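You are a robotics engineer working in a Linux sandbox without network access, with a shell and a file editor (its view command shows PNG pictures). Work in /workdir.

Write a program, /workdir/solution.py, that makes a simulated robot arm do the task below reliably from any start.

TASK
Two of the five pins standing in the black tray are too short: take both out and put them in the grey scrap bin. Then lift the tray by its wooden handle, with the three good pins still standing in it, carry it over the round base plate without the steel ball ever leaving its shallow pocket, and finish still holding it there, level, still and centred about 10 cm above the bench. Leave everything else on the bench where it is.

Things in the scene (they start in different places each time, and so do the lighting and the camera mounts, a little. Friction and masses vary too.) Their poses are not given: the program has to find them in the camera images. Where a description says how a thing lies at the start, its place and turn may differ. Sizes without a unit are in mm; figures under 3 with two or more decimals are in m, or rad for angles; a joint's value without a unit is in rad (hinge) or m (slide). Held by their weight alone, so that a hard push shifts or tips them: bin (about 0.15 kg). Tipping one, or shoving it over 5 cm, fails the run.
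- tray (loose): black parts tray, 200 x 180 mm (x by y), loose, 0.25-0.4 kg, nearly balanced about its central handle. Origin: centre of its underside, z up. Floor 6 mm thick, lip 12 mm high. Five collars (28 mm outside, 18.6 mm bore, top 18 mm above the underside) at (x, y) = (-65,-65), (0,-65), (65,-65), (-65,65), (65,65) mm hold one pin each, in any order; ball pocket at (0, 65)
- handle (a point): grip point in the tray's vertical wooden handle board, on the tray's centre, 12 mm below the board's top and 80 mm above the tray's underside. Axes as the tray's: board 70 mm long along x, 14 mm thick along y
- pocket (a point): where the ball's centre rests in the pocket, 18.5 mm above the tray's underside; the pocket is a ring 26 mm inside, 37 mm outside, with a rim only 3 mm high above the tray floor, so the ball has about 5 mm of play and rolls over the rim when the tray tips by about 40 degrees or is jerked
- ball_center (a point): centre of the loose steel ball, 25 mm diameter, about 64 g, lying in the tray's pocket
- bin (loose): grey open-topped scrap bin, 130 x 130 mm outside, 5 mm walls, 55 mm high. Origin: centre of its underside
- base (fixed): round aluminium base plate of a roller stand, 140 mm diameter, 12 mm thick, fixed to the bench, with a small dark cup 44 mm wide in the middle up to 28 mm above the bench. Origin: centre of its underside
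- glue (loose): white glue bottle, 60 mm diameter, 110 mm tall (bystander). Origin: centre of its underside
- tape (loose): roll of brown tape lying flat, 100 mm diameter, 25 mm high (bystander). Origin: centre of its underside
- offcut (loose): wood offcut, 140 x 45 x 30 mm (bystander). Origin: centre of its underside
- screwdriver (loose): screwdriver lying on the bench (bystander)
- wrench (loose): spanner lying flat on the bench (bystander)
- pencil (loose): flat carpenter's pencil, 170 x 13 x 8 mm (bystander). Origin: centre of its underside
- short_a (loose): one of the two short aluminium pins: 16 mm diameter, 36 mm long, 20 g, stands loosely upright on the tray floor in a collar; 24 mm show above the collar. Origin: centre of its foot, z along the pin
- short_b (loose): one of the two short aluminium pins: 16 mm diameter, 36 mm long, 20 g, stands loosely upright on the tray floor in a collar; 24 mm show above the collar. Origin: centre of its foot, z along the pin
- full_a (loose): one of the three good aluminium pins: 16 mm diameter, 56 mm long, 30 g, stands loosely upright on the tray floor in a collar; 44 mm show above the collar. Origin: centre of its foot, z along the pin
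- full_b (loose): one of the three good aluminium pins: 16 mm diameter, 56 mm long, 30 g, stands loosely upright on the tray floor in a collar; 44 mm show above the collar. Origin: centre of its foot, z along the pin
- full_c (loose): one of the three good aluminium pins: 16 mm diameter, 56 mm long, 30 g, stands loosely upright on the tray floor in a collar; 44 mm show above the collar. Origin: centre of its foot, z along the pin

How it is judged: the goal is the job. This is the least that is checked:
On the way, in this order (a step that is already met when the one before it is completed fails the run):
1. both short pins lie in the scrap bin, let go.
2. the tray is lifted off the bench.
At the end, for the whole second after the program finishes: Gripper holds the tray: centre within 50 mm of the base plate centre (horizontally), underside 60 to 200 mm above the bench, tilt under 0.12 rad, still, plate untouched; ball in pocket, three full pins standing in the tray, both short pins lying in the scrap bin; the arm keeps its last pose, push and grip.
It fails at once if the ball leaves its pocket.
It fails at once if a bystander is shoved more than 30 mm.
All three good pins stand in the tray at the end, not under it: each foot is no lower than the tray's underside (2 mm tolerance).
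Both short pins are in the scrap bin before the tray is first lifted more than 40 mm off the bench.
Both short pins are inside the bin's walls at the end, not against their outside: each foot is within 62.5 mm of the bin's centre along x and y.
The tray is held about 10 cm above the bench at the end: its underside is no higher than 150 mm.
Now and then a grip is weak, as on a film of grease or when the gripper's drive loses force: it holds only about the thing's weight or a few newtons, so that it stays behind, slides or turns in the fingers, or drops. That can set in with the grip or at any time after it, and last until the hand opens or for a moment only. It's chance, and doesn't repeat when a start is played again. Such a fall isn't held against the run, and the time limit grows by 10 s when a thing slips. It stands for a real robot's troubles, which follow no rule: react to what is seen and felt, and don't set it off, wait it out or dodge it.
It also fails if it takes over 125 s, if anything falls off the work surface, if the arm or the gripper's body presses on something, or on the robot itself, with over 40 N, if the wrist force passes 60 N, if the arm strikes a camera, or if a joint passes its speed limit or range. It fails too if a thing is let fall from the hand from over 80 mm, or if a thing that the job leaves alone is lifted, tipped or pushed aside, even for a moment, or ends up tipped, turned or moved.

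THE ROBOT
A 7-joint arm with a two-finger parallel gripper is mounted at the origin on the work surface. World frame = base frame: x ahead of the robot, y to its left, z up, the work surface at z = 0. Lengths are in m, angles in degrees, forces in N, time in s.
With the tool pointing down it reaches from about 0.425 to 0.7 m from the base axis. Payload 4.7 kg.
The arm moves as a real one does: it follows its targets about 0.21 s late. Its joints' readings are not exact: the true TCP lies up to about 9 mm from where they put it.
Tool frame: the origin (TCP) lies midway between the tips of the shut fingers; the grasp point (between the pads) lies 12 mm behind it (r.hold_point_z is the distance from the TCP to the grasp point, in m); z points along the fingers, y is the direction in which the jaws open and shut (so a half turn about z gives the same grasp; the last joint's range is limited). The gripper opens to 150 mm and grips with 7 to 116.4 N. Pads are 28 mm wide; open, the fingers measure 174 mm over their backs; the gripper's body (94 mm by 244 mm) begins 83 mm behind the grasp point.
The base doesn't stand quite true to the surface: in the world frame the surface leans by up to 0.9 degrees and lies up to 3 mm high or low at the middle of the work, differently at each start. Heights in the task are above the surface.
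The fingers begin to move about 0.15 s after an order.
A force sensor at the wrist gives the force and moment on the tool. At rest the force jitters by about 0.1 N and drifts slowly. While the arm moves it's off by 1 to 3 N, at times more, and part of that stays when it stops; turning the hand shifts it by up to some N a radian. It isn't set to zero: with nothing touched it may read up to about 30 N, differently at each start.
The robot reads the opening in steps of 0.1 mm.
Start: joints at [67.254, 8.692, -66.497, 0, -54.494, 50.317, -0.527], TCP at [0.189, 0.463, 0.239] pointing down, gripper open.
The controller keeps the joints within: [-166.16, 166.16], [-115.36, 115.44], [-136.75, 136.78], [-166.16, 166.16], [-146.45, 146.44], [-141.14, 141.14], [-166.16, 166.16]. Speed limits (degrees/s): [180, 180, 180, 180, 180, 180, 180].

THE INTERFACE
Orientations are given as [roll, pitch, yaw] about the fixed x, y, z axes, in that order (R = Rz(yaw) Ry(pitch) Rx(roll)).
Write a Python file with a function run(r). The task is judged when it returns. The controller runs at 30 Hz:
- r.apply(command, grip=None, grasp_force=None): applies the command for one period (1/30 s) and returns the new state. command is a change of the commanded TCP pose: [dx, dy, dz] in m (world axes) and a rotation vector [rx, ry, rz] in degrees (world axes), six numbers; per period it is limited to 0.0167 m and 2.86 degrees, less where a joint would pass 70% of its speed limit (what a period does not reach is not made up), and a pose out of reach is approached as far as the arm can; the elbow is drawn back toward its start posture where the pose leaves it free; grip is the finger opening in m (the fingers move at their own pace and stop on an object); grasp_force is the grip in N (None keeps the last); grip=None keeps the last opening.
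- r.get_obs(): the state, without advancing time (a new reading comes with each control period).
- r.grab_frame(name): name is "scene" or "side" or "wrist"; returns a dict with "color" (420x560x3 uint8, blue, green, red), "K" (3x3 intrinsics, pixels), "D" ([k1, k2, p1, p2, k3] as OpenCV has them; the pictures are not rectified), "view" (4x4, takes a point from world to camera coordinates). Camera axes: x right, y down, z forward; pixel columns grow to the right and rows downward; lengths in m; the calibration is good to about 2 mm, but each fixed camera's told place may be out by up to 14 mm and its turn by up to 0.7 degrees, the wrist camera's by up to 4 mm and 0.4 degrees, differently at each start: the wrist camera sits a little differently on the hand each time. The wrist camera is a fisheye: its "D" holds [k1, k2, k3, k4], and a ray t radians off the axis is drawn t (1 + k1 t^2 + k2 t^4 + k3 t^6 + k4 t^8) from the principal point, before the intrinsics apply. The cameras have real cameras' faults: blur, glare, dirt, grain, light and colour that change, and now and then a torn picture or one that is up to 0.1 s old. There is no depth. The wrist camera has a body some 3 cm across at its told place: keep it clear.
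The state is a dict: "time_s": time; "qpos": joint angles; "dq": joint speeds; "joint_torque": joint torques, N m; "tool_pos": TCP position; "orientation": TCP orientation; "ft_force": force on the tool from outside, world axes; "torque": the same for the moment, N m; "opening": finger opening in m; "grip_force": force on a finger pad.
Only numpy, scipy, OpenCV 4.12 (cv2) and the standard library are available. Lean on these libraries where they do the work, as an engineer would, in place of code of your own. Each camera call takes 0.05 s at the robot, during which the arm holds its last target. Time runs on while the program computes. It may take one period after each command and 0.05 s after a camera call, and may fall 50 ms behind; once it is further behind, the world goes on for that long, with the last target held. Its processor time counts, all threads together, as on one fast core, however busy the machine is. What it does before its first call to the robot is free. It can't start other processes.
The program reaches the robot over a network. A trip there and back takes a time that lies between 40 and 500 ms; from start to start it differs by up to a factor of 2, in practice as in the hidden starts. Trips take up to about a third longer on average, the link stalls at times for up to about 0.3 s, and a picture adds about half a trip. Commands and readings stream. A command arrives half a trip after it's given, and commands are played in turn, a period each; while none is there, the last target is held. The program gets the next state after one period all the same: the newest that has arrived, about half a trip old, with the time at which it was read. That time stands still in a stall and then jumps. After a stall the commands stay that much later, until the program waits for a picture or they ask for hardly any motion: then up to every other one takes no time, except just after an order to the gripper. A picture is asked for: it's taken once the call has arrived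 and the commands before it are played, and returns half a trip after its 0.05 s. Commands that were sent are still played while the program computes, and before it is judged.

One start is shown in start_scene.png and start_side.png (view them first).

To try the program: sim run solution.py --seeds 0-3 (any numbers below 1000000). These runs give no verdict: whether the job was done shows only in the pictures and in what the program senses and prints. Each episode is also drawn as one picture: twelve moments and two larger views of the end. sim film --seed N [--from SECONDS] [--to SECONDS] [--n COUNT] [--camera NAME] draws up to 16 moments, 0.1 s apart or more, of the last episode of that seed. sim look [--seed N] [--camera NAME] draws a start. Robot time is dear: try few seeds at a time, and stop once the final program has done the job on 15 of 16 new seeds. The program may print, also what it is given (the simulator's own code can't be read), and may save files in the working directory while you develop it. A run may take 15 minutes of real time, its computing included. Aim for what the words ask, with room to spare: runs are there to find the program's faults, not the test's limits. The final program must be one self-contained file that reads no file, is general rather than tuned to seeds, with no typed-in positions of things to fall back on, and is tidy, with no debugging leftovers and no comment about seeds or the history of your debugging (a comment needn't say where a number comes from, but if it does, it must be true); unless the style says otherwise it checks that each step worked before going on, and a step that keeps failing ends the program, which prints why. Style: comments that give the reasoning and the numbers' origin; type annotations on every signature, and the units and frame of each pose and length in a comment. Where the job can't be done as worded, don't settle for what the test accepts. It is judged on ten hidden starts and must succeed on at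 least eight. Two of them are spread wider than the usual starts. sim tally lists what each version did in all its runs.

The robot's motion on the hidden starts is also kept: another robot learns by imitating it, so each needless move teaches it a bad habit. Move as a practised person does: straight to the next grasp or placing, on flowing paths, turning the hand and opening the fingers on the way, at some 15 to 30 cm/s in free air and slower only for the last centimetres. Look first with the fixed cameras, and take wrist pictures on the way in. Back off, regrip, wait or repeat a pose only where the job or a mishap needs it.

View /workdir/start_scene.png

View /workdir/start_side.png

```bash
cd /workdir; ls -la; sim --help; sim run --help; sim look --help; sim film --help; nproc; python -c "import sys;print(sys.version)"; pip list 2>/dev/null
```

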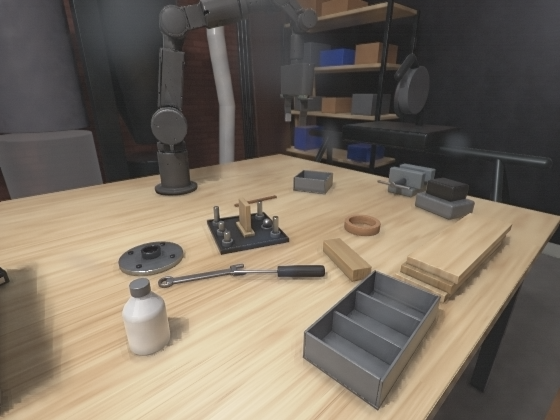

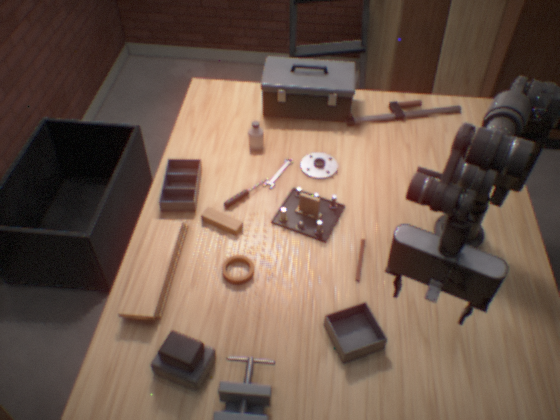

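```text
total 624
drwxr-xr-x  3 agent agent   4096 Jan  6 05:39 .
drwxr-xr-x 23 root  root    4096 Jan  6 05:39 ..
drwxr-xr-x  2 agent agent   4096 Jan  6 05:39 pics
-rw-r--r--  1 agent agent 283739 Jan  1  1970 start_scene.png
-rw-r--r--  1 agent agent 336677 Jan  1  1970 start_side.png
usage: sim [-h] {run,look,film,tally} ...

positional arguments:
  {run,look,film,tally}

options:
  -h, --help            show this help message and exit
usage: sim run [-h] [--seeds SEEDS] [--film] program

positional arguments:
  program

options:
  -h, --help     show this help message and exit
  --seeds SEEDS
  --film
usage: sim look [-h] [--seed SEED] [--camera CAMERA]

options:
  -h, --help       show this help message and exit
  --seed SEED
  --camera CAMERA
usage: sim film [-h] [--seed SEED] [--from START] [--to STOP] [--n N]
                [--camera CAMERA]

options:
  -h, --help       show this help message and exit
  --seed SEED
  --from START
  --to STOP
  --n N
  --camera CAMERA
4
3.13.15 (main, Aug  5 2026, 12:25:43) [GCC 15.3.0]
```

```bash
cd /workdir; mkdir -p data; cat > probe.py <<'E'
import numpy as np, pickle, time, os
def run(r):
    o=r.get_obs(); print(o, r.hold_point_z, [a for a in dir(r) if not a.startswith('_')])
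    d={}
    for n in ['scene','side','wrist','scene','side']:
        f=r.grab_frame(n); d.setdefault(n,[]).append(f); print(n,r.get_obs()['time_s'], list(f))
    np.set_printoptions(precision=4,suppress=True)
    for n in d:
        f=d[n][0]; print(n,f['K'],f['D'],np.linalg.inv(f['view']),sep='\n')
    d['obs']=r.get_obs()
    i=len(os.listdir('/workdir/data'))
    pickle.dump(d,open('/workdir/data/p%d_%d.pkl'%(i,os.getpid()),'wb'))
E
time sim run probe.py --seeds 0-1; ls data pics
```

```bash
cd /workdir; for s in 2 3; do sim look --seed $s; done; ls -la . pics
```

```text
seed 0: ran (3.95 s)
  peaks (forces smoothed over 0.04 s; joint_speed as a share of its limit): {'wrist_N': 0.07, 'joint_speed': 0.0}
  printed:
    {'time_s': 0.0, 'qpos': array([ 67.30174675,   9.07155107, -66.51530832,   0.25434934,
           -54.78514963,  50.39575531,  -0.53183415]), 'dq': array([-0.10257266, -0.00917641,  0.05637284, -0.01643005,  0.04677704,
            0.0326873 ,  0.01724404]), 'joint_torque': array([-9.86202767e-02, -2.86799584e+01,  3.46702493e+01, -9.00696609e-01,
            2.89218034e+00, -7.64087265e-02,  8.66456869e-03]), 'tool_pos': array([0.18575774, 0.46115224, 0.23462036]), 'orientation': array([ 179.74651907,   -0.76530127, -112.09976495]), 'ft_force': array([ 2.99436981,  5.45939356, -9.12561554]), 'torque': array([ 0.23541106, -0.03666738,  0.05231964]), 'grip_force': 0.0, 'opening': 0.14994000000000002} 0.0115 ['MotionError', 'apply', 'get_obs', 'grab_frame', 'hold_point_z']
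    scene 0.3667 ['color', 'K', 'D', 'view']
    side 0.9167 ['color', 'K', 'D', 'view']
    wrist 1.425 ['color', 'K', 'D', 'view']
    scene 1.9583 ['color', 'K', 'D', 'view']
    side 2.45 ['color', 'K', 'D', 'view']
    scene
    [[305.0833   0.     279.7917]
     [  0.     305.0833 209.7917]
     [  0.       0.       1.    ]]
    [0. 0. 0. 0. 0.]
    [[ 0.6853  0.2623 -0.6794  1.1305]
     [ 0.7281 -0.2308  0.6454 -0.5186]
     [ 0.0125 -0.937  -0.3492  0.3709]
     [ 0.      0.      0.      1.    ]]
    side
    [[530.775    0.     287.1125]
     [  0.     530.775  212.65  ]
     [  0.       0.       1.    ]]
    [0.0331 0.     0.     0.     0.    ]
    [[-0.9956 -0.0705  0.0623  0.4644]
     [-0.0941  0.7276 -0.6795  1.208 ]
     [ 0.0026 -0.6824 -0.731   1.3396]
     [ 0.      0.      0.      1.    ]]
    wrist
    [[187.18    0.    288.32 ]
     [  0.    187.495 211.285]
     [  0.      0.      1.   ]]
    [-0.0185 -0.0072  0.0015 -0.0001]
    [[ 0.9264 -0.365  -0.0921  0.2105]
     [-0.3764 -0.9007 -0.2171  0.5304]
     [-0.0037  0.2358 -0.9718  0.4346]
     [ 0.      0.      0.      1.    ]]
seed 1: ran (3.24 s)
  peaks (forces smoothed over 0.04 s; joint_speed as a share of its limit): {'wrist_N': 0.33, 'joint_speed': 0.0}
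  printed:
    {'time_s': 0.0, 'qpos': array([ 67.57443019,   9.06759051, -66.51709958,   0.25497132,
           -54.78988202,  50.37595976,  -0.53366035]), 'dq': array([ 0.02522466, -0.00116194,  0.13965108,  0.04777513,  0.03895509,
            0.0897103 ,  0.03787139]), 'joint_torque': array([-3.73251790e-01, -2.81117048e+01,  3.46791567e+01, -9.23408762e-01,
            3.03273179e+00, -1.68151295e-01,  8.64459244e-03]), 'tool_pos': array([0.18358638, 0.46210574, 0.23463234]), 'orientation': array([ 179.74605616,   -0.74805533, -111.8251594 ]), 'ft_force': array([ 0.73127604, -5.41549001, -2.35885342]), 'torque': array([ 0.00855135, -0.04106196,  0.06944963]), 'grip_force': 0.0, 'opening': 0.14994000000000002} 0.0115 ['MotionError', 'apply', 'get_obs', 'grab_frame', 'hold_point_z']
    scene 0.275 ['color', 'K', 'D', 'view']
    side 0.6 ['color', 'K', 'D', 'view']
    wrist 1.075 ['color', 'K', 'D', 'view']
    scene 1.4667 ['color', 'K', 'D', 'view']
    side 1.8167 ['color', 'K', 'D', 'view']
    scene
    [[305.0833   0.     279.7917]
     [  0.     305.0833 209.7917]
     [  0.       0.       1.    ]]
    [0. 0. 0. 0. 0.]
    [[ 0.6985  0.2581 -0.6675  1.1226]
     [ 0.7152 -0.2834  0.6388 -0.4921]
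     [-0.0243 -0.9236 -0.3826  0.3593]
     [ 0.      0.      0.      1.    ]]
    side
    [[530.775    0.     287.1125]
     [  0.     530.775  212.65  ]
     [  0.       0.       1.    ]]
    [0.0331 0.     0.     0.     0.    ]
    [[-0.9978 -0.057   0.0351  0.4972]
     [-0.0654  0.7173 -0.6937  1.2169]
     [ 0.0143 -0.6944 -0.7194  1.3237]
     [ 0.      0.      0.      1.    ]]
    wrist
    [[187.18    0.    288.32 ]
     [  0.    187.495 211.285]
     [  0.      0.      1.   ]]
    [-0.0185 -0.0072  0.0015 -0.0001]
    [[ 0.9282 -0.3609 -0.0909  0.2081]
     [-0.3721 -0.9024 -0.2172  0.5314]
     [-0.0037  0.2354 -0.9719  0.4346]
     [ 0.      0.      0.      1.    ]]
2 run
data:
p0_867.pkl
p1_866.pkl

pics:

real	0m7.885s
user	0m0.025s
sys	0m0.009s
```

```text
picture: /workdir/pics/look_1.png
picture: /workdir/pics/look_2.png
.:
total 632
drwxr-xr-x  4 agent agent   4096 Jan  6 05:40 .
drwxr-xr-x 23 root  root    4096 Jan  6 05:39 ..
drwxr-xr-x  2 agent agent   4096 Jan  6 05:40 data
drwxr-xr-x  2 agent agent   4096 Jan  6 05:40 pics
-rw-r--r--  1 agent agent    579 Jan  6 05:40 probe.py
-rw-r--r--  1 agent agent 283739 Jan  1  1970 start_scene.png
-rw-r--r--  1 agent agent 336677 Jan  1  1970 start_side.png

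pics:
total 568
drwxr-xr-x 2 agent agent   4096 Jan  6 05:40 .
drwxr-xr-x 4 agent agent   4096 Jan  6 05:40 ..
-rw-r--r-- 1 agent agent 284871 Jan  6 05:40 look_1.png
-rw-r--r-- 1 agent agent 285257 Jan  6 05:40 look_2.png
```

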